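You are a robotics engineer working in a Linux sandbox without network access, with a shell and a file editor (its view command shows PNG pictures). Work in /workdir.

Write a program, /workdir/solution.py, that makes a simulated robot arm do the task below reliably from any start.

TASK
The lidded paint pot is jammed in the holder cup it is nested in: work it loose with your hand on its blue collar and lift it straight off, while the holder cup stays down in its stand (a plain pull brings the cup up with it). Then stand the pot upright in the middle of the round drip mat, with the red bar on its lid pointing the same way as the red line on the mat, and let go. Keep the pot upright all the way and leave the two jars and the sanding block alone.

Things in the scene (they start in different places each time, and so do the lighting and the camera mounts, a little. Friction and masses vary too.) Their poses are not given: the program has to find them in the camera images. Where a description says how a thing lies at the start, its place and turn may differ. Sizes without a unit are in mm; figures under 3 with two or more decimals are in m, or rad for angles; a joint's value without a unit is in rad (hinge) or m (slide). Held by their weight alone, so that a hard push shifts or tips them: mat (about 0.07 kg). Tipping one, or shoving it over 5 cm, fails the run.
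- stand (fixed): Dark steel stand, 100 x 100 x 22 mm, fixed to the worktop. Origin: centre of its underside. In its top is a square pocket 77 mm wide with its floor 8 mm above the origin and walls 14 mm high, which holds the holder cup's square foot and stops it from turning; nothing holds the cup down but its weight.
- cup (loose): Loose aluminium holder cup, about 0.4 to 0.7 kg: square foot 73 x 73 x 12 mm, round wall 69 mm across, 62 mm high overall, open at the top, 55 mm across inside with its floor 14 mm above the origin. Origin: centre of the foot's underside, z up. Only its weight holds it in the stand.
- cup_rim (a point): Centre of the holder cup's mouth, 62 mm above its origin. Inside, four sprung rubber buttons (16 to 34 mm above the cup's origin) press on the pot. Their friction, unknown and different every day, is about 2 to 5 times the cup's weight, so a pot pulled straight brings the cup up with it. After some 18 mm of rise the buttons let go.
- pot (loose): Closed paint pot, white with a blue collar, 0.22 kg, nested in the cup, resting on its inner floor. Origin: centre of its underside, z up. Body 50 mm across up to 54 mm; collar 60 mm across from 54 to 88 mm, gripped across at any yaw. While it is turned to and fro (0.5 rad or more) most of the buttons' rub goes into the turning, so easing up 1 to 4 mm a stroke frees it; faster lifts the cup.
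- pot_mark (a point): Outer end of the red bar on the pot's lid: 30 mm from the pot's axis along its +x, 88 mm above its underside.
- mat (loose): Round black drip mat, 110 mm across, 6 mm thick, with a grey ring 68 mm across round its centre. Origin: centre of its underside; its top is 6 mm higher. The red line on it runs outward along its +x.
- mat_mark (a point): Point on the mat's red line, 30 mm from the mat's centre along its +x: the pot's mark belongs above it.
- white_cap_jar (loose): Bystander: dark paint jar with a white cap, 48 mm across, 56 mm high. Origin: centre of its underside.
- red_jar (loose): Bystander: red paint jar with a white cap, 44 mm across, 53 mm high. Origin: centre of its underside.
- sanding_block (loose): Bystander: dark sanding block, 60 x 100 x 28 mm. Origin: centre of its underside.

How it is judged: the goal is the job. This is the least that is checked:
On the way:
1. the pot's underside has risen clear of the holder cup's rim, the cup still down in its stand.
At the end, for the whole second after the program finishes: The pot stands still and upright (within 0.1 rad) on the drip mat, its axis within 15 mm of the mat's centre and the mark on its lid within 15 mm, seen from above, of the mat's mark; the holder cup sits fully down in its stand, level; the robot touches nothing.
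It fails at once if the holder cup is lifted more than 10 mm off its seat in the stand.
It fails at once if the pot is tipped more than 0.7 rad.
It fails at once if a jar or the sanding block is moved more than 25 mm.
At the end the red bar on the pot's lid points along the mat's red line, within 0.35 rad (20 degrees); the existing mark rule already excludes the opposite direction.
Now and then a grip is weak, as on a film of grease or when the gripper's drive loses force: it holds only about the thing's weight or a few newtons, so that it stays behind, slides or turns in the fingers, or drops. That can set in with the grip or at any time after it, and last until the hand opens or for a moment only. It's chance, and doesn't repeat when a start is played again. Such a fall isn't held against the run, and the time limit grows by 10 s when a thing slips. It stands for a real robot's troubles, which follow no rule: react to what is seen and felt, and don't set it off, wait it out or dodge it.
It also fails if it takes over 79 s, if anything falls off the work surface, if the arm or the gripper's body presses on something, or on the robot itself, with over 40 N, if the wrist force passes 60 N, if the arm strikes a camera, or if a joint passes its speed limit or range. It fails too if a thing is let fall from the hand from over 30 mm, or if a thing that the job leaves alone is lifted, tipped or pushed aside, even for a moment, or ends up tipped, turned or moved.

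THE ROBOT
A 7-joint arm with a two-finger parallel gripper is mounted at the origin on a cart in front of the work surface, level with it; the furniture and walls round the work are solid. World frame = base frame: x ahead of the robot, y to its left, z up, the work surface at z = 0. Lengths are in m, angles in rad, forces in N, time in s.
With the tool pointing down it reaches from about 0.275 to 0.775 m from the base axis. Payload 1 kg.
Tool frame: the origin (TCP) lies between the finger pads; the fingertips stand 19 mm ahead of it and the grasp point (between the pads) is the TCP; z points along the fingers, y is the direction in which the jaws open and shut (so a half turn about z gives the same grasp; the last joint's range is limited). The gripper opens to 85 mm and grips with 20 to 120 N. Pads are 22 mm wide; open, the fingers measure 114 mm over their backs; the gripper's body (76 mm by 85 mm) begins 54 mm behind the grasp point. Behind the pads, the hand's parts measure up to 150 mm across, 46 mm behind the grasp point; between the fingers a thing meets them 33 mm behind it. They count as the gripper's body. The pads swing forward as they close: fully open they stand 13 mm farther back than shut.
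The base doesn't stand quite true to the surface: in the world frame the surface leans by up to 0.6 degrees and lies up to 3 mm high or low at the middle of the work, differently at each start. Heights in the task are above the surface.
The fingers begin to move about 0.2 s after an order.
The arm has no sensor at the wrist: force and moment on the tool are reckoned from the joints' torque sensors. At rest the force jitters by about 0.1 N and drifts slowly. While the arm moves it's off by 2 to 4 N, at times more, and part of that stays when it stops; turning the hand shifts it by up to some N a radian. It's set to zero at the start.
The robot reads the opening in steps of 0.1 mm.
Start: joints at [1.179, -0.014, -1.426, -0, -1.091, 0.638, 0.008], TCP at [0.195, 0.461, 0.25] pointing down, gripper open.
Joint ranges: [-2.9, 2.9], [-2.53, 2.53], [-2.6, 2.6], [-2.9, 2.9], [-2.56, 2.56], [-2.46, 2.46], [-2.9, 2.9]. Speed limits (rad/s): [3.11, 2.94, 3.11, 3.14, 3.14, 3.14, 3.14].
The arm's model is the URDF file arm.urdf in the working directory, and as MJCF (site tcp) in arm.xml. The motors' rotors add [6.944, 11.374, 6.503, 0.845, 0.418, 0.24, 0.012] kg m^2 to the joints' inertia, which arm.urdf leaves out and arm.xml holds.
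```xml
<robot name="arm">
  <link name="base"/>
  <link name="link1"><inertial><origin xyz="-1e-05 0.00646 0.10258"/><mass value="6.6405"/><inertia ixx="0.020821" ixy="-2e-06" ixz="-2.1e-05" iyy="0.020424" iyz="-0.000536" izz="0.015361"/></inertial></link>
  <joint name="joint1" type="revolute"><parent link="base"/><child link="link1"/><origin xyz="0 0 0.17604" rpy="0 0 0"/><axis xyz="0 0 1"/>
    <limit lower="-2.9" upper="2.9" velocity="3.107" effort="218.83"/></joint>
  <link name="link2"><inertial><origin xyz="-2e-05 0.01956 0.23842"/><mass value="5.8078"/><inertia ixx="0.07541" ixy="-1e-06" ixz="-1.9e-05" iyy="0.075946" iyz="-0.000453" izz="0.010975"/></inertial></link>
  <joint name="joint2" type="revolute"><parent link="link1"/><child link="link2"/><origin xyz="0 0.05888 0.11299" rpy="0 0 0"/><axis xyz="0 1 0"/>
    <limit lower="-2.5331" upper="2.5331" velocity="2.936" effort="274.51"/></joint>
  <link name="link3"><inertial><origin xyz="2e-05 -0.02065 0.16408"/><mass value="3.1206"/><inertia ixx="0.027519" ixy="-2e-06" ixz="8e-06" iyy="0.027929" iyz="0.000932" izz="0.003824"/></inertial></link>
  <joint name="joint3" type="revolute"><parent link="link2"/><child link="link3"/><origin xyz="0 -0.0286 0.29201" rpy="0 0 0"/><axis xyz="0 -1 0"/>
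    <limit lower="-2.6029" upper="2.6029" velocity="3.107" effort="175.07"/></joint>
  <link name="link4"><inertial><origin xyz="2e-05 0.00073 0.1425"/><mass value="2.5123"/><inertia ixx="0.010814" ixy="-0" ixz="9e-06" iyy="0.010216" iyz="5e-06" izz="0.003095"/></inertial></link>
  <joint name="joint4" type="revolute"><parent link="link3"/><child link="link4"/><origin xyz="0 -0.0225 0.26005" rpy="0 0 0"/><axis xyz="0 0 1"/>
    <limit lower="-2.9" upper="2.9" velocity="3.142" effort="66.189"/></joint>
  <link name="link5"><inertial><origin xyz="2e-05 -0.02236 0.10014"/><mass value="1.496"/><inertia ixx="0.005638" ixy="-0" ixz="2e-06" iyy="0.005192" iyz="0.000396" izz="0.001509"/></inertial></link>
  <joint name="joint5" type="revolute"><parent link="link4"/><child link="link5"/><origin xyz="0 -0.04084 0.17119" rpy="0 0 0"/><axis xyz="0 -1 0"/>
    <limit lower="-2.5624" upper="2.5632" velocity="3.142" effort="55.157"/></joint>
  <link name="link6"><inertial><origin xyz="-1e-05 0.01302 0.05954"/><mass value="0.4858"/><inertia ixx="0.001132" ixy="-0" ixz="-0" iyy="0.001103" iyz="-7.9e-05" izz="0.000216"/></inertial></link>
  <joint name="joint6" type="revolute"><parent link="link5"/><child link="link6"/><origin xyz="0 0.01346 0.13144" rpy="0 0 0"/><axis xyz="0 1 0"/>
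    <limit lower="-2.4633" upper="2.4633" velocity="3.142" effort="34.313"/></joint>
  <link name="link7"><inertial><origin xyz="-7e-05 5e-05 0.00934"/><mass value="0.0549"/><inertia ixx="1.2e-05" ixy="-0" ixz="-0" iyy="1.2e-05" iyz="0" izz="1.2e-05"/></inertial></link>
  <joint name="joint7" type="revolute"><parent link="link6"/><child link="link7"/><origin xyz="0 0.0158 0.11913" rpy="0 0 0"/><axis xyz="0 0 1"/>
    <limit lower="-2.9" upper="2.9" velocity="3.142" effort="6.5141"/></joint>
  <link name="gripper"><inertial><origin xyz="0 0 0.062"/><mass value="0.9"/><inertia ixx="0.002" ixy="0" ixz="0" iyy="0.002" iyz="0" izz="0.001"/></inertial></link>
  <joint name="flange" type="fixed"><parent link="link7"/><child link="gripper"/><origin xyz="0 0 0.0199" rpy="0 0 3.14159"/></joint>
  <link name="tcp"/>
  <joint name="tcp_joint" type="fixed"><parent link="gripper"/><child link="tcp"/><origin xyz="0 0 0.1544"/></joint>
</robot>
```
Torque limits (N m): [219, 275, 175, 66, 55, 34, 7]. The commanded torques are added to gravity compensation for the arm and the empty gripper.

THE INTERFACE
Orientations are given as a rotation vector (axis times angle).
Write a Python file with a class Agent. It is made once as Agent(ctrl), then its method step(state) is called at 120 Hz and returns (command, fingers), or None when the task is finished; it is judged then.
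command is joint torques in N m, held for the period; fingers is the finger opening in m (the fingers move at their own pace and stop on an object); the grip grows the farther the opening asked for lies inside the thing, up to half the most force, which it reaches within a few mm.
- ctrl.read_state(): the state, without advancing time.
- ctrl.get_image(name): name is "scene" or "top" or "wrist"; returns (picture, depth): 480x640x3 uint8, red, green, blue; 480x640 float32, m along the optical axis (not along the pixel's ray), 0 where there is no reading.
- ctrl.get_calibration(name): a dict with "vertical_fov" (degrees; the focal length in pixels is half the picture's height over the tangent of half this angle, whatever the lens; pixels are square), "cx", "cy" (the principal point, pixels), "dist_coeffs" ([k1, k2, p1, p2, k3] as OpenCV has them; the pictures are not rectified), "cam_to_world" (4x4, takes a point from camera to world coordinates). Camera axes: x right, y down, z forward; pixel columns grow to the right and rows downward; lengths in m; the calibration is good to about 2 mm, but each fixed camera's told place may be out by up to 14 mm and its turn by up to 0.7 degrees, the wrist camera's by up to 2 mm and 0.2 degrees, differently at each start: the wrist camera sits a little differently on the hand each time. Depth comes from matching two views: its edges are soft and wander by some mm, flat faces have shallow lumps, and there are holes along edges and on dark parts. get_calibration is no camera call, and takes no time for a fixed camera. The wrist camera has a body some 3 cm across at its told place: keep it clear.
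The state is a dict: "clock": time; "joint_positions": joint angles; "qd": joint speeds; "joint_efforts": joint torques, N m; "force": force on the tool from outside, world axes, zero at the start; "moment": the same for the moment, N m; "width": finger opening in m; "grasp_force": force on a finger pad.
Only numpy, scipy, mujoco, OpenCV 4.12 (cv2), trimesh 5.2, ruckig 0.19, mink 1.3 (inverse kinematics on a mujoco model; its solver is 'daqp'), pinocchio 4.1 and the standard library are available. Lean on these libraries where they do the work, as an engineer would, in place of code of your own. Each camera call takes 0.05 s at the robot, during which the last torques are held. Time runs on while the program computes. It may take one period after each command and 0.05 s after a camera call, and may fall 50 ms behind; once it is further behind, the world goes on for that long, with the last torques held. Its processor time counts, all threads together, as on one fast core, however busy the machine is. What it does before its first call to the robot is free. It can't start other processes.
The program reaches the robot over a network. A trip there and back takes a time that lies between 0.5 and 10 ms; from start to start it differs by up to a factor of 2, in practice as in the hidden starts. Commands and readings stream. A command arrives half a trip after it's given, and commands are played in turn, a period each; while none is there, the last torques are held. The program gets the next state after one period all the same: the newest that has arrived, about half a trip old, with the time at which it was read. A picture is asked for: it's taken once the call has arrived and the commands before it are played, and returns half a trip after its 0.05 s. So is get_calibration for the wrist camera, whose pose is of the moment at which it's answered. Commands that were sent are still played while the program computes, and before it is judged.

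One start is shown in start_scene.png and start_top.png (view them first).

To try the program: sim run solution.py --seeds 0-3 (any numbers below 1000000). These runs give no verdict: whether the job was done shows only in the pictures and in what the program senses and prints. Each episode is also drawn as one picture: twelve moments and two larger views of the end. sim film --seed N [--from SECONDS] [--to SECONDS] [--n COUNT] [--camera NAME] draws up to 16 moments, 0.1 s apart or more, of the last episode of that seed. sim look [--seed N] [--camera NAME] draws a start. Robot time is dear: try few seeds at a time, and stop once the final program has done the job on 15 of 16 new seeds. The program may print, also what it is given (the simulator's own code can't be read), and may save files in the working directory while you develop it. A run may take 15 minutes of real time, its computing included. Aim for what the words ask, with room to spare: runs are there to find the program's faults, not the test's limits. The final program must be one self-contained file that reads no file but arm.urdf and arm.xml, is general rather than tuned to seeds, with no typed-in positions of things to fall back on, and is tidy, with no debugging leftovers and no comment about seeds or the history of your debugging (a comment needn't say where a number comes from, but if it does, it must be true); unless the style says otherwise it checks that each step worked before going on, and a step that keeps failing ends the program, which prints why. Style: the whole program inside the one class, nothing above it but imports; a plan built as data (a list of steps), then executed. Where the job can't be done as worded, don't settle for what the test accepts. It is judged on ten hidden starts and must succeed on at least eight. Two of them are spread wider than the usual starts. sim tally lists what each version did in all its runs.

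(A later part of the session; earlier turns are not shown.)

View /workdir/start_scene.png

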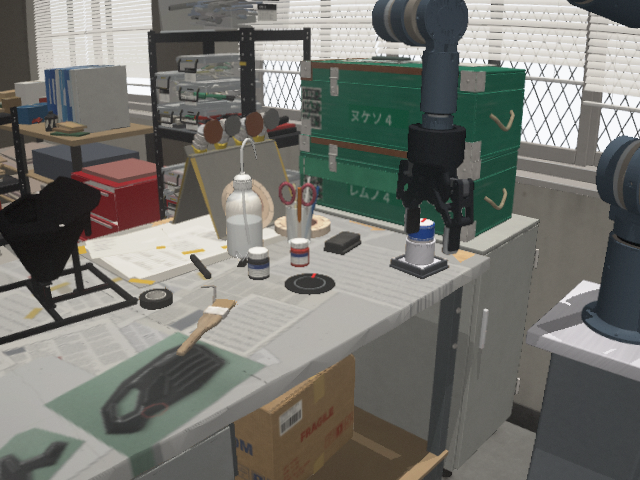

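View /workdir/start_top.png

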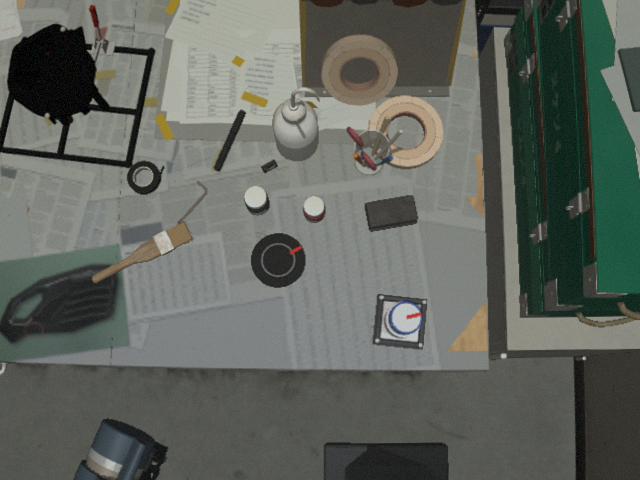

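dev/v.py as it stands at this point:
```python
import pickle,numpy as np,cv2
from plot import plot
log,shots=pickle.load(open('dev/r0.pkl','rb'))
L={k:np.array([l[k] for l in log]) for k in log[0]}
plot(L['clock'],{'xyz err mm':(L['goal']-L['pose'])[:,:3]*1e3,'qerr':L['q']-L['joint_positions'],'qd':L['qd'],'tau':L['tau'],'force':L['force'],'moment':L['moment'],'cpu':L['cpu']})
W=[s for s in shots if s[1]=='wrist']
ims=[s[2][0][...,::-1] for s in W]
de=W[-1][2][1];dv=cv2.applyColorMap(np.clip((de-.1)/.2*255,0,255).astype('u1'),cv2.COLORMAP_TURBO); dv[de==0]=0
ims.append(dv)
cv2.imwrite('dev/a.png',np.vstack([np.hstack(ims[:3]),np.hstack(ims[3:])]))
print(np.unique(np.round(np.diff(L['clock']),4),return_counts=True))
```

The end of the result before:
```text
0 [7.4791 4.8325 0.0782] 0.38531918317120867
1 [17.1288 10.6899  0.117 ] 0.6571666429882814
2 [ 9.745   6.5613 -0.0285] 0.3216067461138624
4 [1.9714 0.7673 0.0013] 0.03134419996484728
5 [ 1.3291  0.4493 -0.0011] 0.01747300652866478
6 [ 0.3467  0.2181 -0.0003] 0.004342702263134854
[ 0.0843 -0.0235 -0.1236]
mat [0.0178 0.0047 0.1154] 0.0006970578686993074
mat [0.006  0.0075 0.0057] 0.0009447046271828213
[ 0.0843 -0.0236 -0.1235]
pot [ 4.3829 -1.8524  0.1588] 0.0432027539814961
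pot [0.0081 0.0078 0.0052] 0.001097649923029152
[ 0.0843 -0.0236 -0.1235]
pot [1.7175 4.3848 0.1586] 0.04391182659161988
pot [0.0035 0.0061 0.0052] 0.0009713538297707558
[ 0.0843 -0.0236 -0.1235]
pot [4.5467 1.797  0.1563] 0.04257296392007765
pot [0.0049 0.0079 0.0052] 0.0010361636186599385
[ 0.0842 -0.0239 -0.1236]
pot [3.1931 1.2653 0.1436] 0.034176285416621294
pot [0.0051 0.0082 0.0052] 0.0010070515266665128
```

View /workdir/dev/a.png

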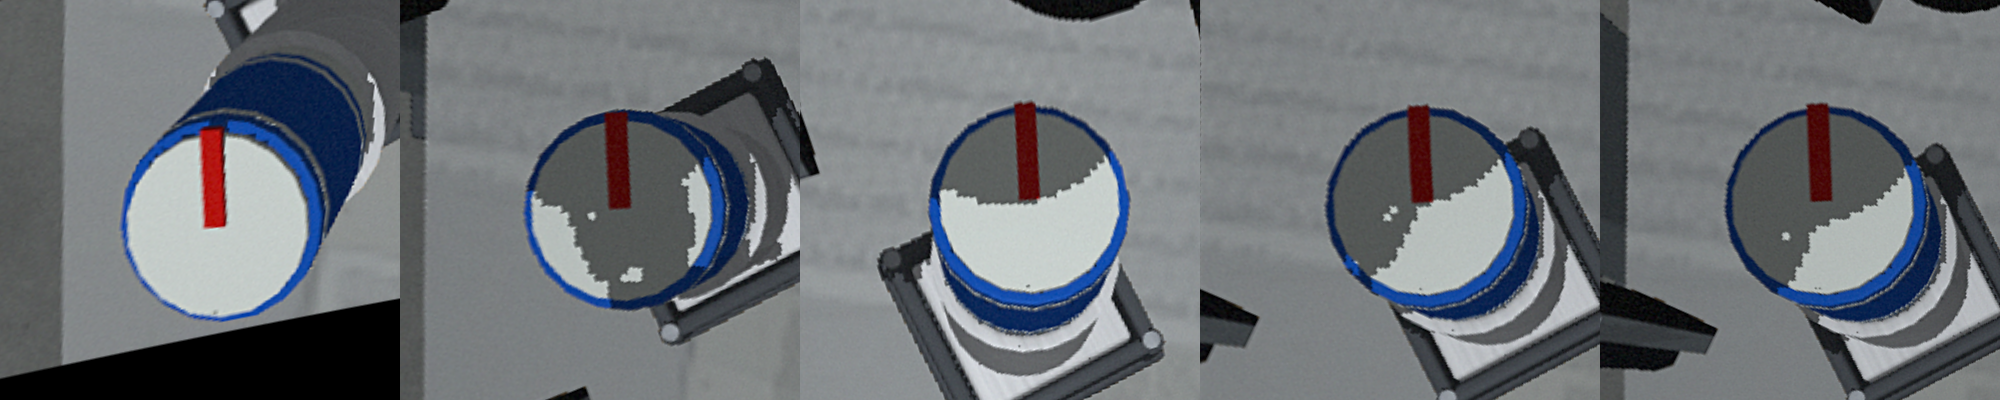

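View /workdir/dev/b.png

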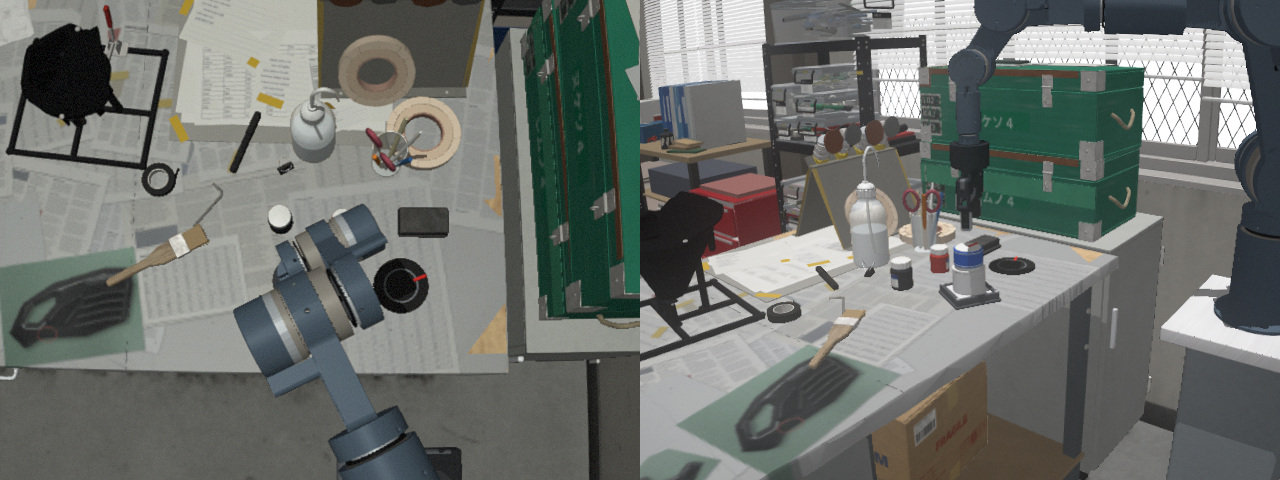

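```bash
cd /workdir; for s in $(seq 9 32); do sim look --seed $s --camera top >/dev/null; done; cat > dev/v3.py <<'E'
import pickle,numpy as np,cv2
d=pickle.load(open('dev/p0.pkl','rb'))
im,de,c=d['top'];f=240/np.tan(np.radians(c['vertical_fov'])/2);K=np.array([[f,0,c['cx']],[0,f,c['cy']],[0,0,1]])
v,u=np.nonzero(de>0);ray=cv2.undistortPoints(np.c_[u,v].astype('f4')[:,None],K,c['dist_coeffs'])[:,0]
P=(np.c_[ray,np.ones(len(ray))]*de[v,u][:,None])@c['cam_to_world'][:3,:3].T+c['cam_to_world'][:3,3]
H=np.zeros((45,30));i=((1-P[:,0])/.02).astype(int);j=((.6-P[:,1])/.03).astype(int);k=(i>=0)&(i<45)&(j>=0)&(j<30)
np.maximum.at(H,(i[k],j[k]),P[k,2])
print('    ',' '.join(f'{60-3*j:3d}' for j in range(30)))
for i in range(4,34):print(f'{1-.02*i:.2f}',' '.join(f'{h*100:3.0f}' if h>.02 else '  .' for h in H[i]))
ims=[cv2.imread(f'pics/look_{i}.png')[110:390,150:530] for i in range(9,33)]
cv2.imwrite('dev/a.png',np.vstack([np.hstack(ims[k:k+6]) for k in range(0,24,6)]))
E
python dev/v3.py
```

View /workdir/dev/a.png

```text
      60  57  54  51  48  45  42  39  36  33  30  27  24  21  18  15  12   9   6   3   0  -3  -6  -9 -12 -15 -18 -21 -24 -27
0.92  25   3   3   3   3   3   3   3   3   2   5   6  10   8   3   3   3   4   4   4   4   4   .   2   2   .  44  45  45   .
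0.90  25   3   3   3   3   3   3   3   3   2  11   .  15  12   2   3   2   5   7   4   4   4   2   2   .   .  44  45  45   .
0.88  25   2   3   3   2   3   3   4   3   2  14  21  25  16   2   6   5   6   4   3   4   4   2   .   .   .  45  45  45   .
0.86  24   2   3   3   3   3   2   4   2   2  15  24  28  16   2  10   9  15   6   5   4   4   .   .   .   .  45  45  45   .
0.84   3   2   2   2   2   .   3   3   2   2  15  22  22  17   2  15  11  12  14   4   4   4   .   .   .   .  45  45  45   .
0.82   3   3   3   2   2   .   3   3   2   3  14  17  17  15   2  17  15  10  15   4   4   3   2   .   .   .  45  45  46   .
0.80   4   4   4   2   2   .   3   3   2   3   3   2   2   2   2  16  16  11   8   4   4   .   2   .   .   .  45  46  46   .
0.78   4   4   4   3   2   2   2   2   2   3   .   2   2   3   2  15  17  14  14   .   .   .   2   .   .   .  45  45  45   .
0.76   3   4   4   2   2   2   2   2   2   3   2   2   3   2   2   2  17  15   2   .   .   .   .   2   .   .  44  45  45   .
0.74   3   4   3   2   2   2   2   3   2   2   2   2   2   2   2   .   2   2   2   .   2   .   2   .   .   .  45  45  45   .
0.72   3   3   3   2   3   2   2   2   3   6   6   2   2   5   4   2   2   4   4   4   4   2   2   .   .   .  45  45  44   .
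0.70   3   3   3   2   2   2   2   2   3   8   8   .   2   8   8   2   3   4   5   5   5   3   .   .   .   .  45  45   .   .
0.68   3   2   3   3   3   2   2   2   3   8   8   .   2   8   8   .   2   5   5   5   5   3   .   2   .   .  45  45   .   .
0.66   3   3   4   3   3   3   3   2   2   8   7   2   2   8   7   2   2   4   5   4   5   2   .   .   .   .  45  45   .   .
0.64   3   3   3   3   3   3   2   2   2   2   3   2   2   2   2   2   2   2   .   2   2   .   .   .   .   .  45  45   .   .
0.62   3   4   3   3   2   2   2   2   2   2   2   2   2   2   2   2   2   2   2   2   2   .   2   .   .   .  45  45   .   .
0.60   4   3   2   2   2   2   2   2   3   2   4   4   2   2   2   2   3   2   2   2   2   2   2   .   .   .  45  45   .   .
0.58   3   3   2   2   2   2   2   2   2   2   4   9   5   2   3   2   3   3   3   2   .   2   2   .   .   .  45  45   .   .
0.56   3   3   2   2   3   3   2   2   2   4  13  13  12   4   2   2   3   3   2   2   .   2   .   2   .   .  45  45   .   .
0.54   2   2   3   3   3   3   3   2   3   4  13  13  13   4   3   2   3   3   2   2   .   .   .   .   .   .  45  45   .   .
0.52   3   3   2   3   3   2   3   2   2   4  13  13  13   2   2   2   3   3   2   2   .   2   .   .   .   .  45  45   .   .
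0.50   3   3   3   3   3   2   2   2   2   3   8  11   4   2   .   2   2   2   2   2   2   2   .   .   .   .  45  45  39  32
0.48   3   3   2   3   3   3   3   3   3   2   3   4   3   .   2   2   2   .   2   .   2   2   .   .   .   .   .   .   .  11
0.46   2   3   2   2   2   2   3   3   3   2   2   2   2   .   .   2   2   .   2   .   .   .   .   .   .   .   .   .   .   .
0.44   3   3   3   2   2   3   3   2   2   2   2   2   2   2   .   2   2   .   2   .   .   2   .   .   .   .   .   .   .   .
0.42   3   2   2   2   3   3   2   2   2   2   2   2   2   2   2   2   2   2   .   2   .   2   .   2   2   .   .   .   .   .
0.40   3   2   2   2   2   2   .   2   2   2   2   2   .   2   .   2   2   2   2   .   .   2   2   2   .   .   .   .   .   .
0.38   .   .   .   .   .   .   .   .   .   .   .   .   .   .   .   .   .   .   .   .   .   .   .   .   .   .   .   .   .   .
0.36   .   .   .   .   .   .   .   .   .   .   .   .   .   .   .   .   .   .   .   .   .   .   .   .   .   .   .   .   .   .
0.34   .   .   .   .  54  58   .   .   .   .   .   .   .   .   .   .   .   .   .   .   .   .   .   .   .   .   .   .   .   .
```

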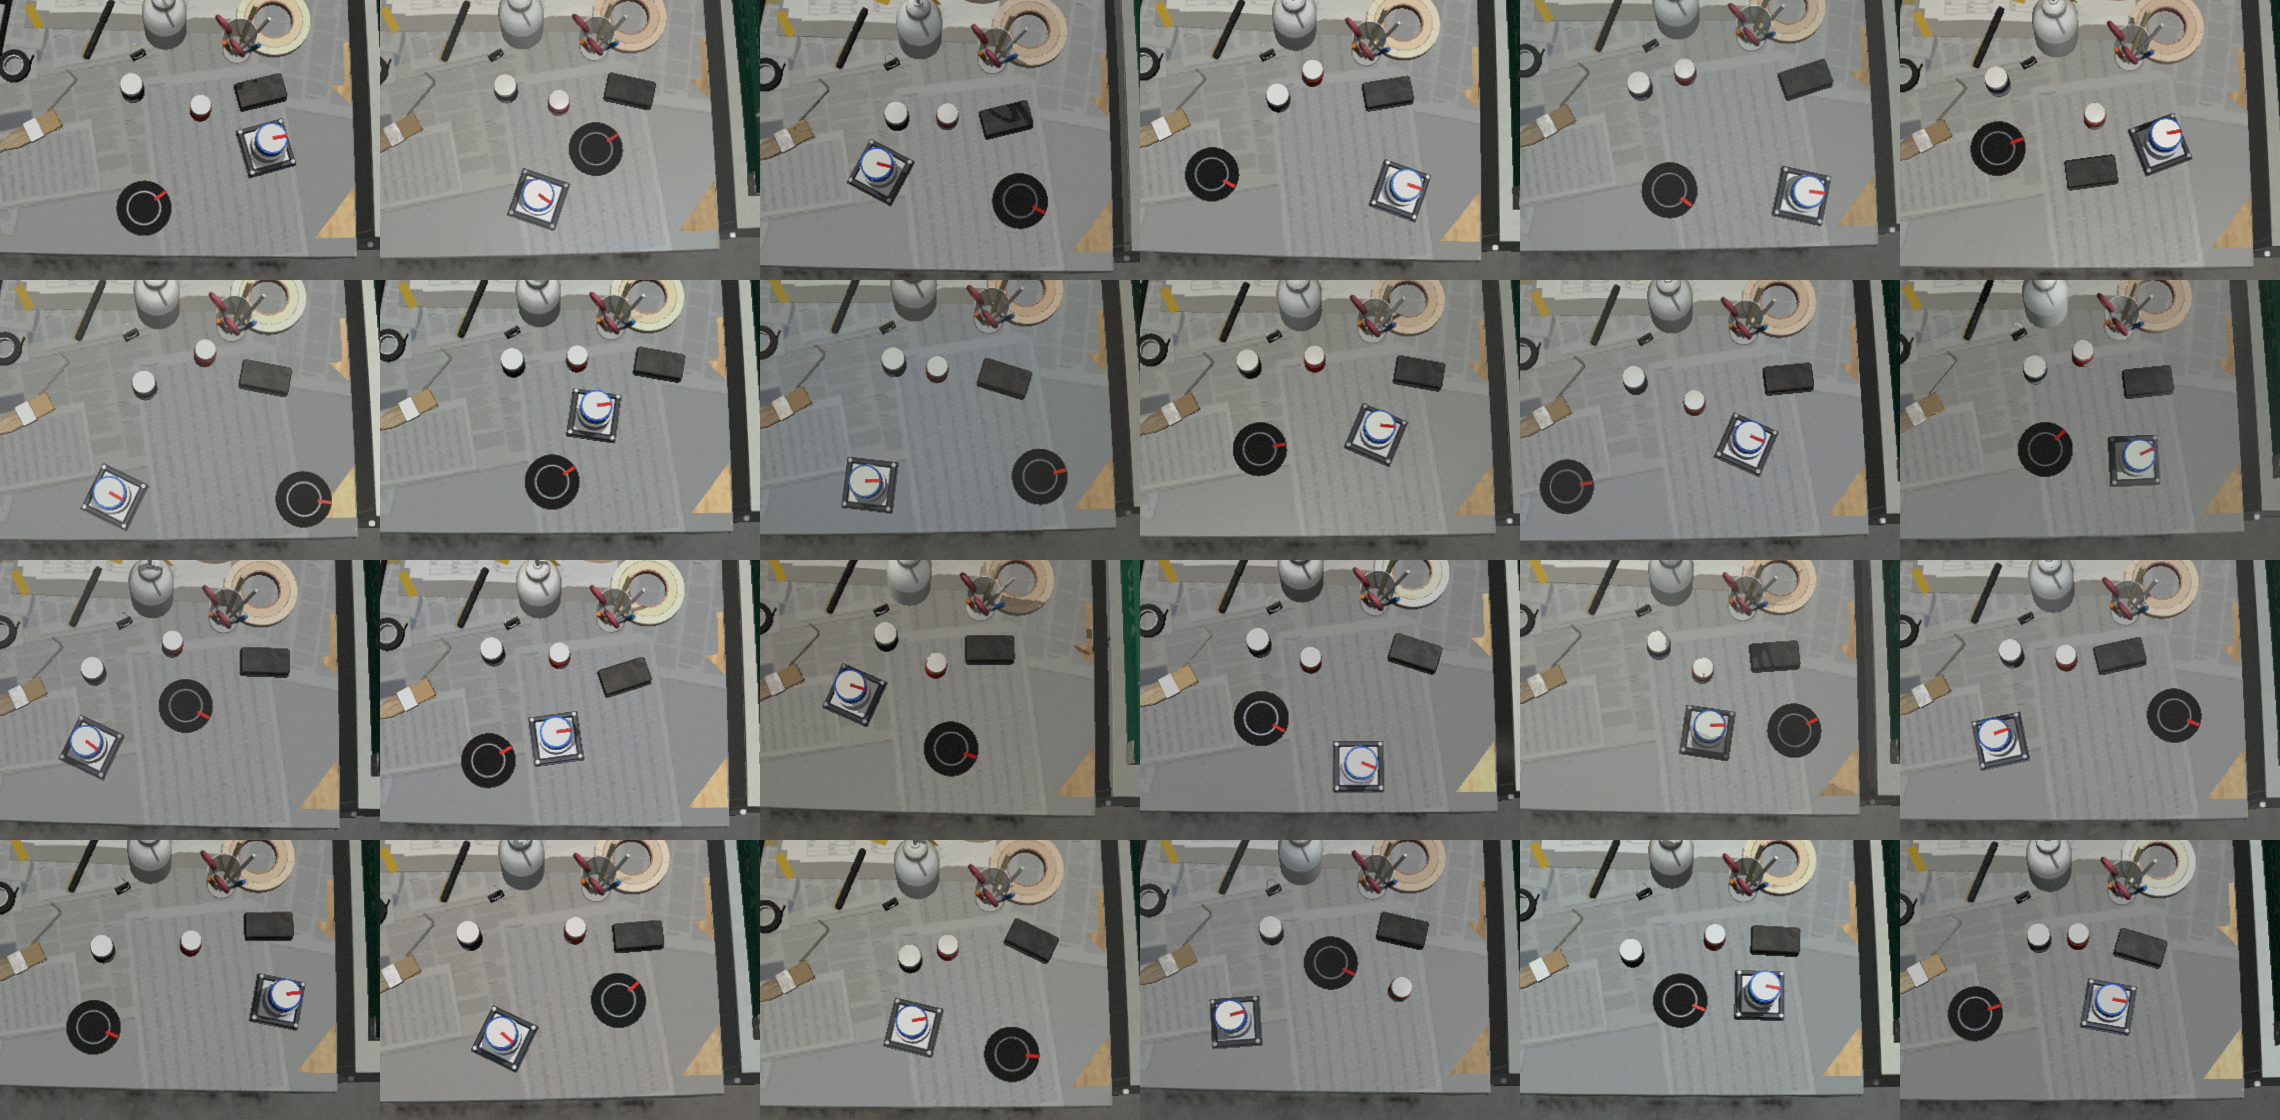

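```bash
cd /workdir; cat > solution.py <<'E'
from collections import Counter, namedtuple

import cv2
import mink
import mujoco
import numpy as np
from ruckig import InputParameter, Ruckig, Synchronization, Trajectory
from scipy.optimize import least_squares
from scipy.spatial.transform import Rotation


class Agent:
    """Twists the paint pot out of its holder cup and stands it on the drip mat.

    The plan is a list of steps. Each step is a generator that yields once per
    control period and raises Fault if its check fails; the plan then goes on
    from the step's `retry` step. Hand goals are (x, y, z, yaw), tool pointing down.
    """

    class Fault(Exception):
        """A step's check has failed."""

    Step = namedtuple("Step", "name action retry")
    View = namedtuple("View", "rgb depth matrix distortion pose")
    Disc = namedtuple("Disc", "centre heading tilt score")   # a round top face with a red mark
    Pace = namedtuple("Pace", "speed accel turn_speed turn_accel")

    DT = 1 / 120
    MAX_FAULTS = 4                      # per step

    # The things
    POT_HEIGHT = 0.088
    LID_RADIUS = 0.0275                 # white face inside the blue collar
    COLLAR_WIDTH = 0.060
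    RIM_ABOVE_SEAT = 0.048              # cup's rim over the nested pot's underside
    RIM_RADII = (0.030, 0.033)
    BUTTON_REACH = 0.018                # rise at which the buttons let go
    MAT_RADIUS = 0.055
    MAT_THICKNESS = 0.006
    REACH = (0.275, 0.775)

    # The job
    OPEN, SHUT = 0.085, 0.050
    GRIP_DEPTH = 0.016                  # TCP under the lid
    HOVER = 0.055                       # TCP over the lid, for looking at it
    SWING = 1.0                         # turn per stroke
    STROKE_RISE = 0.002
    LOOSE_RISE = BUTTON_REACH + 0.007
    RIM_CLEARANCE = 0.015
    CUP_LIFT_LIMIT = 0.003
    TRAVEL = Pace(0.35, 1.0, 1.8, 6.0)
    CARRY = Pace(0.25, 0.7, 1.5, 4.0)
    NEAR = Pace(0.08, 0.4, 1.5, 4.0)
    TWIST = Pace(0.02, 0.2, 2.0, 12.0)
    PULL = Pace(0.03, 0.2, 1.0, 4.0)
    TOUCH = Pace(0.01, 0.1, 1.0, 4.0)

    # Joint servo
    BANDWIDTH = np.array([22, 22, 22, 25, 25, 25, 28.0])
    DAMPING_RATIO = 0.8
    INTEGRAL_RATE = 4.0
    DRY_FRICTION = np.array([6.0, 14.0, 8.0, 2.0, 1.6, 1.1, 0.3])
    VISCOUS_FRICTION = np.array([4.5, 10.0, 6.0, 1.0, 0.7, 0.4, 0.2])
    TORQUE_LIMIT = 0.5 * np.array([219, 275, 175, 66, 55, 34, 7.0])

    def __init__(self, ctrl):
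        cv2.setNumThreads(1)
        self.model = mujoco.MjModel.from_xml_path("arm.xml")
        self.model.opt.gravity[:] = 0           # the robot compensates gravity itself
        self.data = mujoco.MjData(self.model)
        self.reference = mink.Configuration(self.model)
        self.hand_task = mink.FrameTask("tcp", "site", 1.0, 0.3)
        self.posture_task = mink.PostureTask(
            self.model, [1e-4, 1e-3, 1e-3, 1e-2, 1e-3, 1e-3, 1e-4], gain=0.02)

        self.ctrl = ctrl
        self.state = ctrl.read_state()
        self.calibration = {name: ctrl.get_calibration(name) for name in ("top", "wrist")}
        hand = self.hand_pose()
        self.camera_on_hand = np.linalg.inv(hand) @ self.calibration["wrist"]["cam_to_world"]
        self.home = np.r_[hand[:3, 3], self.yaw_of(hand)]
        self.goal = self.home.copy()
        self.fingers = self.OPEN
        self.reference.update(self.state["joint_positions"])
        self.posture_task.set_target(self.state["joint_positions"])
        self.follow_goal()
        self.reference_speed = np.zeros(7)
        self.error_sum = np.zeros(7)

        self.lid = None         # Disc: the pot's lid as last seen
        self.mat = None         # Disc: the mat's top face
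        self.seat = None        # the lid's centre with the pot fully nested
        self.held = None        # the lid's (x, y, z, heading) in the hand when gripped
        self.program = self.execute(self.make_plan())

    def step(self, state):
        self.state = state
        try:
            next(self.program)
        except StopIteration:
            return None
        return self.servo(), self.fingers

    # ------------------------------------------------------------------ plan

    def make_plan(self):
        return [
            self.Step("survey the bench", self.survey, retry="survey the bench"),
            self.Step("measure the mat", self.measure_mat, retry="survey the bench"),
            self.Step("measure the pot", self.measure_pot, retry="survey the bench"),
            self.Step("grip the collar", self.grip, retry="measure the pot"),
            self.Step("work the pot loose", self.work_loose, retry="measure the pot"),
            self.Step("lift the pot clear", self.lift_clear, retry="measure the pot"),
            self.Step("carry it to the mat", self.carry, retry="measure the pot"),
            self.Step("stand it on the mat", self.stand_on_mat, retry="measure the pot"),
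            self.Step("let go", self.let_go, retry="let go"),
            self.Step("check the result", self.check_result, retry="measure the pot"),
        ]

    def execute(self, plan):
        names = [step.name for step in plan]
        faults = Counter()
        index = 0
        while index < len(plan):
            step = plan[index]
            try:
                yield from step.action()
                index += 1
            except self.Fault as fault:
                faults[step.name] += 1
                print(f"{self.state['clock']:.1f} s: '{step.name}' failed: {fault}")
                yield from self.back_off()
                if faults[step.name] == self.MAX_FAULTS:
                    print(f"Giving up: '{step.name}' keeps failing ({fault}).")
                    return
                index = names.index(step.retry)
        print(f"{self.state['clock']:.1f} s: the pot stands on the mat.")

    def require(self, condition, complaint):
        if not condition:
            raise self.Fault(complaint)

    # ----------------------------------------------------------------- steps

    def survey(self):
        """Finds pot and mat roughly, from above, with the arm out of the way."""
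        yield from self.move(self.home, self.TRAVEL)
        view = yield from self.look("top")
        marks = [mark for mark in self.red_marks(view, np.zeros(3), self.REACH[1], 0.002)
                 if self.REACH[0] < np.hypot(*mark[:2]) < self.REACH[1] and abs(mark[2]) < 0.2]
        self.lid = self.best(self.fit_lid(view, mark) for mark in marks)
        self.require(self.lid, "no upright pot in the top view")
        self.mat = self.mat or self.best(self.fit_mat(view, mark) for mark in marks)
        self.require(self.mat, "no mat in the top view")

    def measure_mat(self):
        x, y, _ = self.mat.centre
        height = self.lid.centre[2] + self.HOVER
        yield from self.move([x, y, height, np.arctan2(y, x)], self.TRAVEL)
        view = yield from self.look("wrist")
        marks = self.red_marks(view, self.mat.centre, 0.12, 0.001)
        mat = self.best(self.fit_mat(view, mark) for mark in marks)
        self.require(mat, "the wrist camera doesn't see the mat")
        self.mat = mat

    def measure_pot(self):
        """Measures the lid; the first time from two yaws, to true up the wrist camera."""
        if self.seat is None:
            first, first_hand = yield from self.hover_and_see_lid(0.7)
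            second, second_hand = yield from self.hover_and_see_lid(-0.7)
            shift = np.linalg.solve((first_hand - second_hand)[:2, :2], (first - second)[:2])
            self.require(np.linalg.norm(shift) < 0.008, "two views of the lid disagree")
            self.camera_on_hand[:2, 3] -= shift
        centre, _ = yield from self.hover_and_see_lid(-self.turn_needed() / 2)
        self.require(self.lid.tilt < 0.3, "the pot is not upright")
        if self.seat is None:
            self.seat = centre

    def grip(self):
        x, y, z = self.lid.centre
        yield from self.move([x, y, z + 0.025, self.goal[3]], self.NEAR)
        blocked = yield from self.move([x, y, z - self.GRIP_DEPTH, self.goal[3]], self.NEAR, 15.0)
        self.require(not blocked, "the fingers met something on the way down")
        yield from self.set_fingers(self.SHUT)
        self.require(abs(self.state["width"] - self.COLLAR_WIDTH) < 0.005,
                     "the fingers didn't close on the collar")
        yield from self.see_lid()
        self.held = self.lid_in_hand()

    def work_loose(self):
        """Turns the pot to and fro, easing it up, until the buttons have let go."""
        if not self.over_cup():
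            return
        x, y, _, middle = self.goal
        side = 1
        while self.rise() < self.LOOSE_RISE:
            cup_is_down = self.cup_lift((yield from self.check_grip())) < self.CUP_LIFT_LIMIT
            for _ in range(2):
                travel = abs(middle + side * self.SWING / 2 - self.goal[3])
                rise = self.STROKE_RISE * travel / self.SWING if cup_is_down else 0.0
                yield from self.move(
                    [x, y, self.goal[2] + rise, middle + side * self.SWING / 2], self.TWIST)
                side = -side
        yield from self.move([x, y, self.goal[2], middle], self.TWIST)
        view = yield from self.check_grip()
        self.require(self.cup_lift(view) < self.CUP_LIFT_LIMIT, "the cup has come up")

    def lift_clear(self):
        """Lifts straight up until the pot's underside is above the cup's rim."""
        to_go = self.RIM_ABOVE_SEAT + self.RIM_CLEARANCE - self.rise()
        nested = self.over_cup()
        snagged = yield from self.move(self.goal + [0, 0, to_go, 0],
                                       self.PULL if nested else self.NEAR, 5.0 if nested else None)
        self.require(not snagged, "the pot still drags on the cup")
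        view = yield from self.check_grip()
        self.require(not nested or self.cup_lift(view) < self.CUP_LIFT_LIMIT, "the cup has come up")

    def carry(self):
        yield from self.move(self.hand_goal_for_mat(), self.CARRY)
        yield from self.check_grip(slide=0.012, turn=np.pi)

    def stand_on_mat(self):
        gap = self.underside() - self.mat.centre[2]
        yield from self.move(self.hand_goal_for_mat() - [0, 0, gap - 0.008, 0], self.NEAR)
        yield from self.see_lid()
        yield from self.touch_down(self.mat.centre[2])
        yield from self.see_lid()
        self.require(abs(self.underside() - self.mat.centre[2]) < 0.005,
                     "the pot isn't resting on the mat")

    def let_go(self):
        yield from self.release()
        self.require(self.state["width"] > self.COLLAR_WIDTH + 0.015, "the fingers didn't open")

    def check_result(self):
        yield from self.see_lid()
        offset = np.linalg.norm((self.lid.centre - self.mat.centre)[:2])
        turn = abs(self.wrap(self.lid.heading - self.mat.heading))
        print(f"Pot {offset * 1000:.1f} mm off the mat's centre, turned {turn:.3f} rad "
              f"from its line, leaning {self.lid.tilt:.3f} rad.")
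        self.require(offset < 0.006 and turn < 0.12 and self.lid.tilt < 0.08,
                     "the pot stands badly")

    # -------------------------------------------------------------- handling

    def back_off(self):
        """After a fault: rests the pot on what is under it, opens and rises."""
        if self.held is not None and self.state["width"] > self.COLLAR_WIDTH - 0.005:
            if self.over_cup():
                support = self.seat[2] - self.POT_HEIGHT + self.BUTTON_REACH - 0.004
            else:
                support = self.mat.centre[2] - self.MAT_THICKNESS
            yield from self.touch_down(support)
        yield from self.release()

    def touch_down(self, support):
        """Lowers the pot until it is felt to rest, at about the given height."""
        gap = self.underside() - support
        if gap > 0.012:
            if (yield from self.move(self.goal - [0, 0, gap - 0.012, 0], self.PULL, 6.0)):
                return
            gap = 0.012
        if gap > -0.004:
            yield from self.move(self.goal - [0, 0, gap + 0.004, 0], self.TOUCH, 4.0)

    def release(self):
        yield from self.set_fingers(self.OPEN)
        self.held = None
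        if self.lid:
            height = max(self.goal[2], self.lid.centre[2] + self.HOVER)
            yield from self.move([*self.goal[:2], height, self.goal[3]], self.CARRY)

    def check_grip(self, slide=0.003, turn=0.2):
        """Checks that the lid still lies in the hand as gripped; returns the view."""
        self.require(self.state["width"] > self.COLLAR_WIDTH - 0.005, "the pot has left the hand")
        view = yield from self.see_lid()
        change = self.lid_in_hand() - self.held
        slid, turned = np.linalg.norm(change[:3]), abs(self.wrap(change[3]))
        self.require(slid < slide and turned < turn,
                     f"the pot slipped in the fingers ({slid * 1000:.1f} mm, {turned:.2f} rad)")
        return view

    def hover_and_see_lid(self, twist):
        x, y, z = self.lid.centre
        yield from self.move([x, y, z + self.HOVER, np.arctan2(y, x) + twist], self.TRAVEL)
        yield from self.see_lid()
        return self.lid.centre, self.hand_pose()

    def see_lid(self):
        """Updates the lid from the wrist camera; returns the view."""
        for _ in range(2):
            view = yield from self.look("wrist")
            under_hand = self.goal[:3] - [0, 0, 0.02]
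            marks = self.red_marks(view, under_hand, 0.1, 0.001)
            lid = self.best(self.fit_lid(view, mark) for mark in marks)
            if lid:
                self.lid = lid
                return view
        raise self.Fault("the wrist camera doesn't see the lid")

    def lid_in_hand(self):
        hand = self.hand_pose()
        return np.r_[hand[:3, :3].T @ (self.lid.centre - hand[:3, 3]),
                     self.lid.heading - self.yaw_of(hand)]

    def hand_goal_for_mat(self):
        """The hand goal, at the present height, that lines the held pot up with the mat."""
        hand = self.hand_pose()
        x, y, _ = self.mat.centre
        neutral = np.arctan2(y, x)
        yaw = self.yaw_of(hand) + self.mat.heading - self.lid.heading
        yaw = neutral + np.clip(self.wrap(yaw - neutral), -2.6, 2.6)
        offset = Rotation.from_euler("z", yaw - self.yaw_of(hand)).apply(
            self.lid.centre - hand[:3, 3])
        return np.array([x - offset[0], y - offset[1], self.goal[2], yaw])

    def turn_needed(self):
        """How far the last joint must turn the pot between its place and the mat."""
        lid, mat = (disc.heading - np.arctan2(disc.centre[1], disc.centre[0])
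                    for disc in (self.lid, self.mat))
        return self.wrap(mat - lid)

    def over_cup(self):
        return np.linalg.norm((self.lid.centre - self.seat)[:2]) < 0.015

    def rise(self):
        return self.lid.centre[2] - self.seat[2]

    def underside(self):
        return self.lid.centre[2] - self.POT_HEIGHT

    # ---------------------------------------------------------------- vision

    def look(self, camera):
        """Lets the arm settle and takes a picture."""
        yield from self.wait(0.15)
        told = self.calibration[camera]
        rgb, depth = self.ctrl.get_image(camera)
        focal = rgb.shape[0] / 2 / np.tan(np.radians(told["vertical_fov"]) / 2)
        matrix = np.array([[focal, 0, told["cx"]], [0, focal, told["cy"]], [0, 0, 1]])
        pose = self.hand_pose() @ self.camera_on_hand if camera == "wrist" else told["cam_to_world"]
        yield
        return self.View(rgb, depth, matrix, np.asarray(told["dist_coeffs"]), np.asarray(pose))

    def rectify(self, view, centre, half, pitch):
        """Resamples a view on a level square about `centre`; columns along x, rows along y.

        Returns each cell's colour, its own place, and the point that the depth
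        picture gives for it (NaN where there is no reading).
        """
        count = round(half / pitch)
        size = 2 * count + 1
        eye = view.pose[:3, 3]
        corner = centre - [count * pitch, count * pitch, 0]
        to_camera = view.pose[:3, :3].T @ np.c_[[pitch, 0, 0], [0, pitch, 0], corner - eye]
        maps = cv2.initUndistortRectifyMap(view.matrix, view.distortion, np.linalg.inv(to_camera),
                                           np.eye(3), (size, size), cv2.CV_32FC1)
        rgb = cv2.remap(view.rgb, *maps, cv2.INTER_LINEAR).astype(np.float32)
        depth = cv2.remap(view.depth, *maps, cv2.INTER_NEAREST)
        cells = np.empty((size, size, 3))
        cells[:] = corner
        cells[..., 0] += np.arange(size) * pitch
        cells[..., 1] += np.arange(size)[:, None] * pitch
        rays = cells - eye
        scale = np.where(depth > 0, depth, np.nan) / (rays @ view.pose[:3, 2])
        return rgb, cells, eye + rays * scale[..., None]

    @staticmethod
    def is_red(rgb):
        return rgb[..., 0] > 1.6 * np.maximum(rgb[..., 1], rgb[..., 2]) + 12

    def red_marks(self, view, centre, half, pitch):
        """The places of the red patches that are about the size of a mark."""
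        rgb, cells, points = self.rectify(view, centre, half, pitch)
        count, labels, stats, _ = cv2.connectedComponentsWithStats(self.is_red(rgb).astype(np.uint8))
        marks = []
        for label in range(1, count):
            if 25e-6 < stats[label, cv2.CC_STAT_AREA] * pitch ** 2 < 600e-6:
                patch = labels == label
                measured = points[patch & np.isfinite(points[..., 2])]
                marks.append(np.median(measured if len(measured) else cells[patch], axis=0))
        return marks

    def fit_lid(self, view, mark):
        """The lid that a red mark lies on, or None."""
        def blueness(rgb):
            red, blue = rgb[..., 0], rgb[..., 2]
            return np.clip(2 * (blue - red) / (blue + red + 20), 0, 1)

        lid = self.fit_disc(view, mark, self.LID_RADIUS, blueness)
        if lid is None:
            return None
        _, _, points = self.rectify(view, lid.centre, 0.015, 0.001)
        points = points[np.abs(points[..., 2] - mark[2]) < 0.01] - lid.centre
        if len(points) < 100:
            return None
        *slope, step = np.linalg.lstsq(np.c_[points[:, :2], np.ones(len(points))],
                                       points[:, 2], rcond=None)[0]
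        centre = self.slide_to_height(view, lid.centre, lid.centre[2] + step)
        return lid._replace(centre=centre, tilt=np.arctan(np.hypot(*slope)))

    def fit_mat(self, view, mark):
        """The mat that a red mark lies on, or None."""
        def brightness(rgb):
            return np.log(rgb[..., 1] + 20) / 1.5

        heights = self.rectify(view, mark, 0.12, 0.004)[2][..., 2]
        heights = heights[np.abs(heights - mark[2]) < 0.025]
        if len(heights) < 500:
            return None
        top = np.median(heights) + self.MAT_THICKNESS
        return self.fit_disc(view, self.slide_to_height(view, mark, top), self.MAT_RADIUS, brightness)

    def fit_disc(self, view, mark, radius, feature):
        """Fits a level disc round a red mark; `feature` steps up outward across its edge."""
        pitch = radius / 50
        rgb, cells, _ = self.rectify(view, mark, 2.2 * radius, pitch)
        image = cv2.GaussianBlur(feature(rgb), (0, 0), 1.0)

        distance = np.hypot(*np.mgrid[-56:57, -56:57])
        inside, outside = (distance > 40) & (distance < 49), (distance > 50) & (distance < 55)
        template = (outside / outside.sum() - inside / inside.sum()).astype(np.float32)
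        rough = np.add(cv2.minMaxLoc(cv2.matchTemplate(image, template, cv2.TM_CCORR))[3], 56)

        angles = np.linspace(0, 2 * np.pi, 90, endpoint=False)
        spokes = np.c_[np.cos(angles), np.sin(angles)]
        radii = np.arange(43, 57, 0.25)
        samples = (rough + spokes[:, None] * radii[:, None]).astype(np.float32)
        profile = cv2.remap(image, samples, None, cv2.INTER_LINEAR)
        steps = profile[:, 12:] - profile[:, :-12]
        edge = (rough + spokes * radii[6 + steps.argmax(axis=1)][:, None])[steps.max(axis=1) > 0.15]
        if len(edge) < len(angles) / 3:
            return None
        fit = least_squares(lambda c: np.hypot(*(edge - c[:2]).T) - c[2], [*rough, 50],
                            loss="cauchy", f_scale=0.7, max_nfev=15)
        score = np.sum(np.abs(fit.fun) < 1.5) / len(angles)
        centre = cells[0, 0] + np.r_[fit.x[:2] * pitch, 0]

        red = (cells[self.is_red(rgb)] - centre)[:, :2]
        red = red[np.hypot(*red.T) < radius]
        if score < 0.4 or abs(fit.x[2] - 50) > 4 or len(red) < 20:
            return None
        along = np.average(red, axis=0, weights=np.hypot(*red.T))
        return self.Disc(centre, np.arctan2(along[1], along[0]), 0.0, score)

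    def cup_lift(self, view):
        """How far the cup's rim, on the camera's side, stands above its seated height."""
        rim = self.seat + [0, 0, self.RIM_ABOVE_SEAT - self.POT_HEIGHT]
        _, cells, points = self.rectify(view, rim, 0.035, 0.0005)
        outward = (cells - rim)[..., :2]
        radius = np.linalg.norm(outward, axis=-1)
        to_camera = (view.pose[:3, 3] - rim)[:2]
        facing = outward @ to_camera > 0.8 * radius * np.linalg.norm(to_camera)
        heights = points[facing & (radius > self.RIM_RADII[0]) & (radius < self.RIM_RADII[1]), 2]
        heights = heights[np.isfinite(heights)]
        self.require(len(heights) > 20, "the wrist camera doesn't see the cup's rim")
        return np.median(heights) - rim[2]

    @staticmethod
    def slide_to_height(view, point, height):
        """Where the line of sight through a point meets a given height."""
        eye = view.pose[:3, 3]
        return eye + (point - eye) * (height - eye[2]) / (point[2] - eye[2])

    @staticmethod
    def best(discs):
        return max(filter(None, discs), key=lambda disc: disc.score, default=None)

    # ---------------------------------------------------------------- motion

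    def move(self, target, pace, force_limit=None):
        """Moves the hand in a straight line. Returns True if it stopped early
        because the vertical force against the motion grew by `force_limit`."""
        request = InputParameter(4)
        request.current_position = list(self.goal)
        request.target_position = list(target)
        request.max_velocity = [pace.speed] * 3 + [pace.turn_speed]
        request.max_acceleration = [pace.accel] * 3 + [pace.turn_accel]
        request.max_jerk = [12 * limit for limit in request.max_acceleration]
        request.synchronization = Synchronization.Phase
        path = Trajectory(4)
        Ruckig(4).calculate(request, path)

        against = np.sign(self.goal[2] - target[2])
        tare, load = self.state["force"][2], 0.0
        for time in np.arange(0, path.duration, self.DT) + self.DT:
            self.goal = np.array(path.at_time(min(time, path.duration))[0])
            yield
            load += 0.4 * (against * (self.state["force"][2] - tare) - load)
            if force_limit and load > force_limit:
                self.goal[2] = self.hand_pose()[2, 3]
                return True
        return False

    def set_fingers(self, opening):
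        """Orders an opening and waits until the fingers have stopped."""
        self.fingers = opening
        yield from self.wait(0.3)
        for _ in range(15):
            width = self.state["width"]
            yield from self.wait(0.1)
            if abs(self.state["width"] - width) < 0.0003:
                return

    def wait(self, seconds):
        for _ in range(round(seconds / self.DT)):
            yield

    def follow_goal(self):
        """Steps the reference joints to the hand goal; returns their speeds."""
        down = mink.SO3.from_z_radians(self.goal[3]) @ mink.SO3.from_x_radians(np.pi)
        self.hand_task.set_target(mink.SE3.from_rotation_and_translation(down, self.goal[:3]))
        speed = mink.solve_ik(self.reference, [self.hand_task, self.posture_task],
                              self.DT, "daqp", damping=1e-9)
        self.reference.integrate_inplace(speed, self.DT)
        return speed

    def servo(self):
        """Computed-torque PID on the reference joints, with friction fed forward."""
        speed = self.follow_goal()
        accel = np.clip((speed - self.reference_speed) / self.DT, -15, 15)
        self.reference_speed = speed
        error = self.reference.q - speed * self.DT - self.state["joint_positions"]
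        self.error_sum = np.clip(self.error_sum + error * self.DT, -0.03, 0.03)

        self.data.qpos[:] = self.state["joint_positions"]
        self.data.qvel[:] = self.state["qd"]
        self.data.qacc[:] = (
            accel + self.BANDWIDTH ** 2 * (error + self.INTEGRAL_RATE * self.error_sum)
            + 2 * self.DAMPING_RATIO * self.BANDWIDTH * (speed - self.state["qd"]))
        mujoco.mj_inverse(self.model, self.data)
        friction = self.DRY_FRICTION * np.tanh(speed / 0.003) + self.VISCOUS_FRICTION * speed
        return np.clip(self.data.qfrc_inverse + friction, -self.TORQUE_LIMIT, self.TORQUE_LIMIT)

    def hand_pose(self):
        self.data.qpos[:] = self.state["joint_positions"]
        mujoco.mj_kinematics(self.model, self.data)
        site = self.data.site("tcp")
        pose = np.eye(4)
        pose[:3, :3], pose[:3, 3] = site.xmat.reshape(3, 3), site.xpos
        return pose

    @staticmethod
    def yaw_of(pose):
        return np.arctan2(pose[1, 0], pose[0, 0])

    @staticmethod
    def wrap(angle):
        return (angle + np.pi) % (2 * np.pi) - np.pi
E
cat > dev/tail.py <<'E'


import pickle, os, time
Base=Agent
class Agent(Base):
    def __init__(s,c):
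        s.log=[];s.views=[];s.notes=[];super().__init__(c)
    def look(s,cam):
        v=yield from super().look(cam); s.views.append((cam,s.state['clock'],tuple(v),s.hand_pose())); return v
    def cup_lift(s,v):
        r=super().cup_lift(v); s.notes.append(f"{s.rise()*1e3:.1f}/{r*1e3:.1f}"); return r
    def step(s,st):
        t=time.process_time();r=super().step(st);t=time.process_time()-t
        h=s.hand_pose()
        if r is None:
            i=0
            while os.path.exists(f'dev/log{i}.pkl'): i+=1
            print('log',i,'rise/cup',' '.join(s.notes))
            pickle.dump((s.log,s.views,s.seat,tuple(s.mat or ())),open(f'dev/log{i}.pkl','wb'))
        else: s.log.append(dict(st,goal=s.goal.copy(),pose=np.r_[h[:3,3],s.yaw_of(h)],tau=r[0],cpu=t))
        return r
E
cat > dev/off.py <<'E'
import sys,pickle,time,numpy as np,cv2
sys.path.insert(0,'.');from solution import Agent
np.set_printoptions(precision=4,suppress=True,linewidth=150)
A=Agent.__new__(Agent)
def V(r):
    im,de,c=r;f=240/np.tan(np.radians(c['vertical_fov'])/2);return A.View(im,de,np.array([[f,0,c['cx']],[0,f,c['cy']],[0,0,1]]),c['dist_coeffs'],c['cam_to_world'])
if __name__=='__main__':
  log,shots=pickle.load(open('dev/r0.pkl','rb'))
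  for tag,n,r,T,t in shots[:-1]:
    v=V(r);t0=time.process_time()
    M=A.red_marks(v,np.zeros(3),.775,.002) if n=='top' else A.red_marks(v,T[:3,3]-[0,0,.02 if tag=='pot' else .16],.1,.001)
    M=[m for m in M if .275<np.hypot(*m[:2])<.775]
    print(tag,len(M),[A.fit_lid(v,m) for m in M],[A.fit_mat(v,m) for m in M],time.process_time()-t0)
    if tag=='pot':A.seat=A.best(A.fit_lid(v,m) for m in M).centre;print(' cup',A.cup_lift(v))
E
python dev/off.py
```

```text
top 3 [None, None, Disc(centre=array([0.5303, 0.2607, 0.1228]), heading=np.float64(-1.6113378432982592), tilt=np.float64(0.03230975596766974), score=np.float64(0.9666666666666667))] [Disc(centre=array([0.5544, 0.0696, 0.0204]), heading=np.float64(-1.183598403168053), tilt=0.0, score=np.float64(1.0)), None, None] 0.1034201589999999
mat 1 [None] [Disc(centre=array([0.5514, 0.0693, 0.0101]), heading=np.float64(-1.1980204290837901), tilt=0.0, score=np.float64(1.0))] 0.014305516000000074
pot 1 [Disc(centre=array([0.5236, 0.2607, 0.1148]), heading=np.float64(-1.6442710021731317), tilt=np.float64(0.0026119066305502255), score=np.float64(0.9666666666666667))] [None] 0.012158427000000138
 cup -0.0017266095476598242
pot 3 [None, None, Disc(centre=array([0.5235, 0.261 , 0.1148]), heading=np.float64(-1.6116905297925224), tilt=np.float64(0.010231109154622166), score=np.float64(0.9666666666666667))] [Disc(centre=array([0.5496, 0.0728, 0.0105]), heading=np.float64(-1.1938260157142628), tilt=0.0, score=np.float64(0.9777777777777777)), None, None] 0.027223639999999882
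 cup -0.0015261784261773187
pot 2 [None, Disc(centre=array([0.5236, 0.2609, 0.1148]), heading=np.float64(-1.6389429578135395), tilt=np.float64(0.002440367604326613), score=np.float64(0.9555555555555556))] [Disc(centre=array([0.5506, 0.0723, 0.0099]), heading=np.float64(-1.2010892742482613), tilt=0.0, score=np.float64(0.9333333333333333)), None] 0.021086193000000142
 cup -0.0015553126696081776
pot 1 [Disc(centre=array([0.5237, 0.2608, 0.1149]), heading=np.float64(-1.6414716455015033), tilt=np.float64(0.0017462732444876237), score=np.float64(0.9666666666666667))] [None] 0.012297965000000133
 cup -0.0016189838322826916
top 1 [None] [Disc(centre=array([0.5544, 0.0693, 0.0204]), heading=np.float64(-1.1829976115418115), tilt=0.0, score=np.float64(0.9666666666666667))] 0.05028130799999997
```

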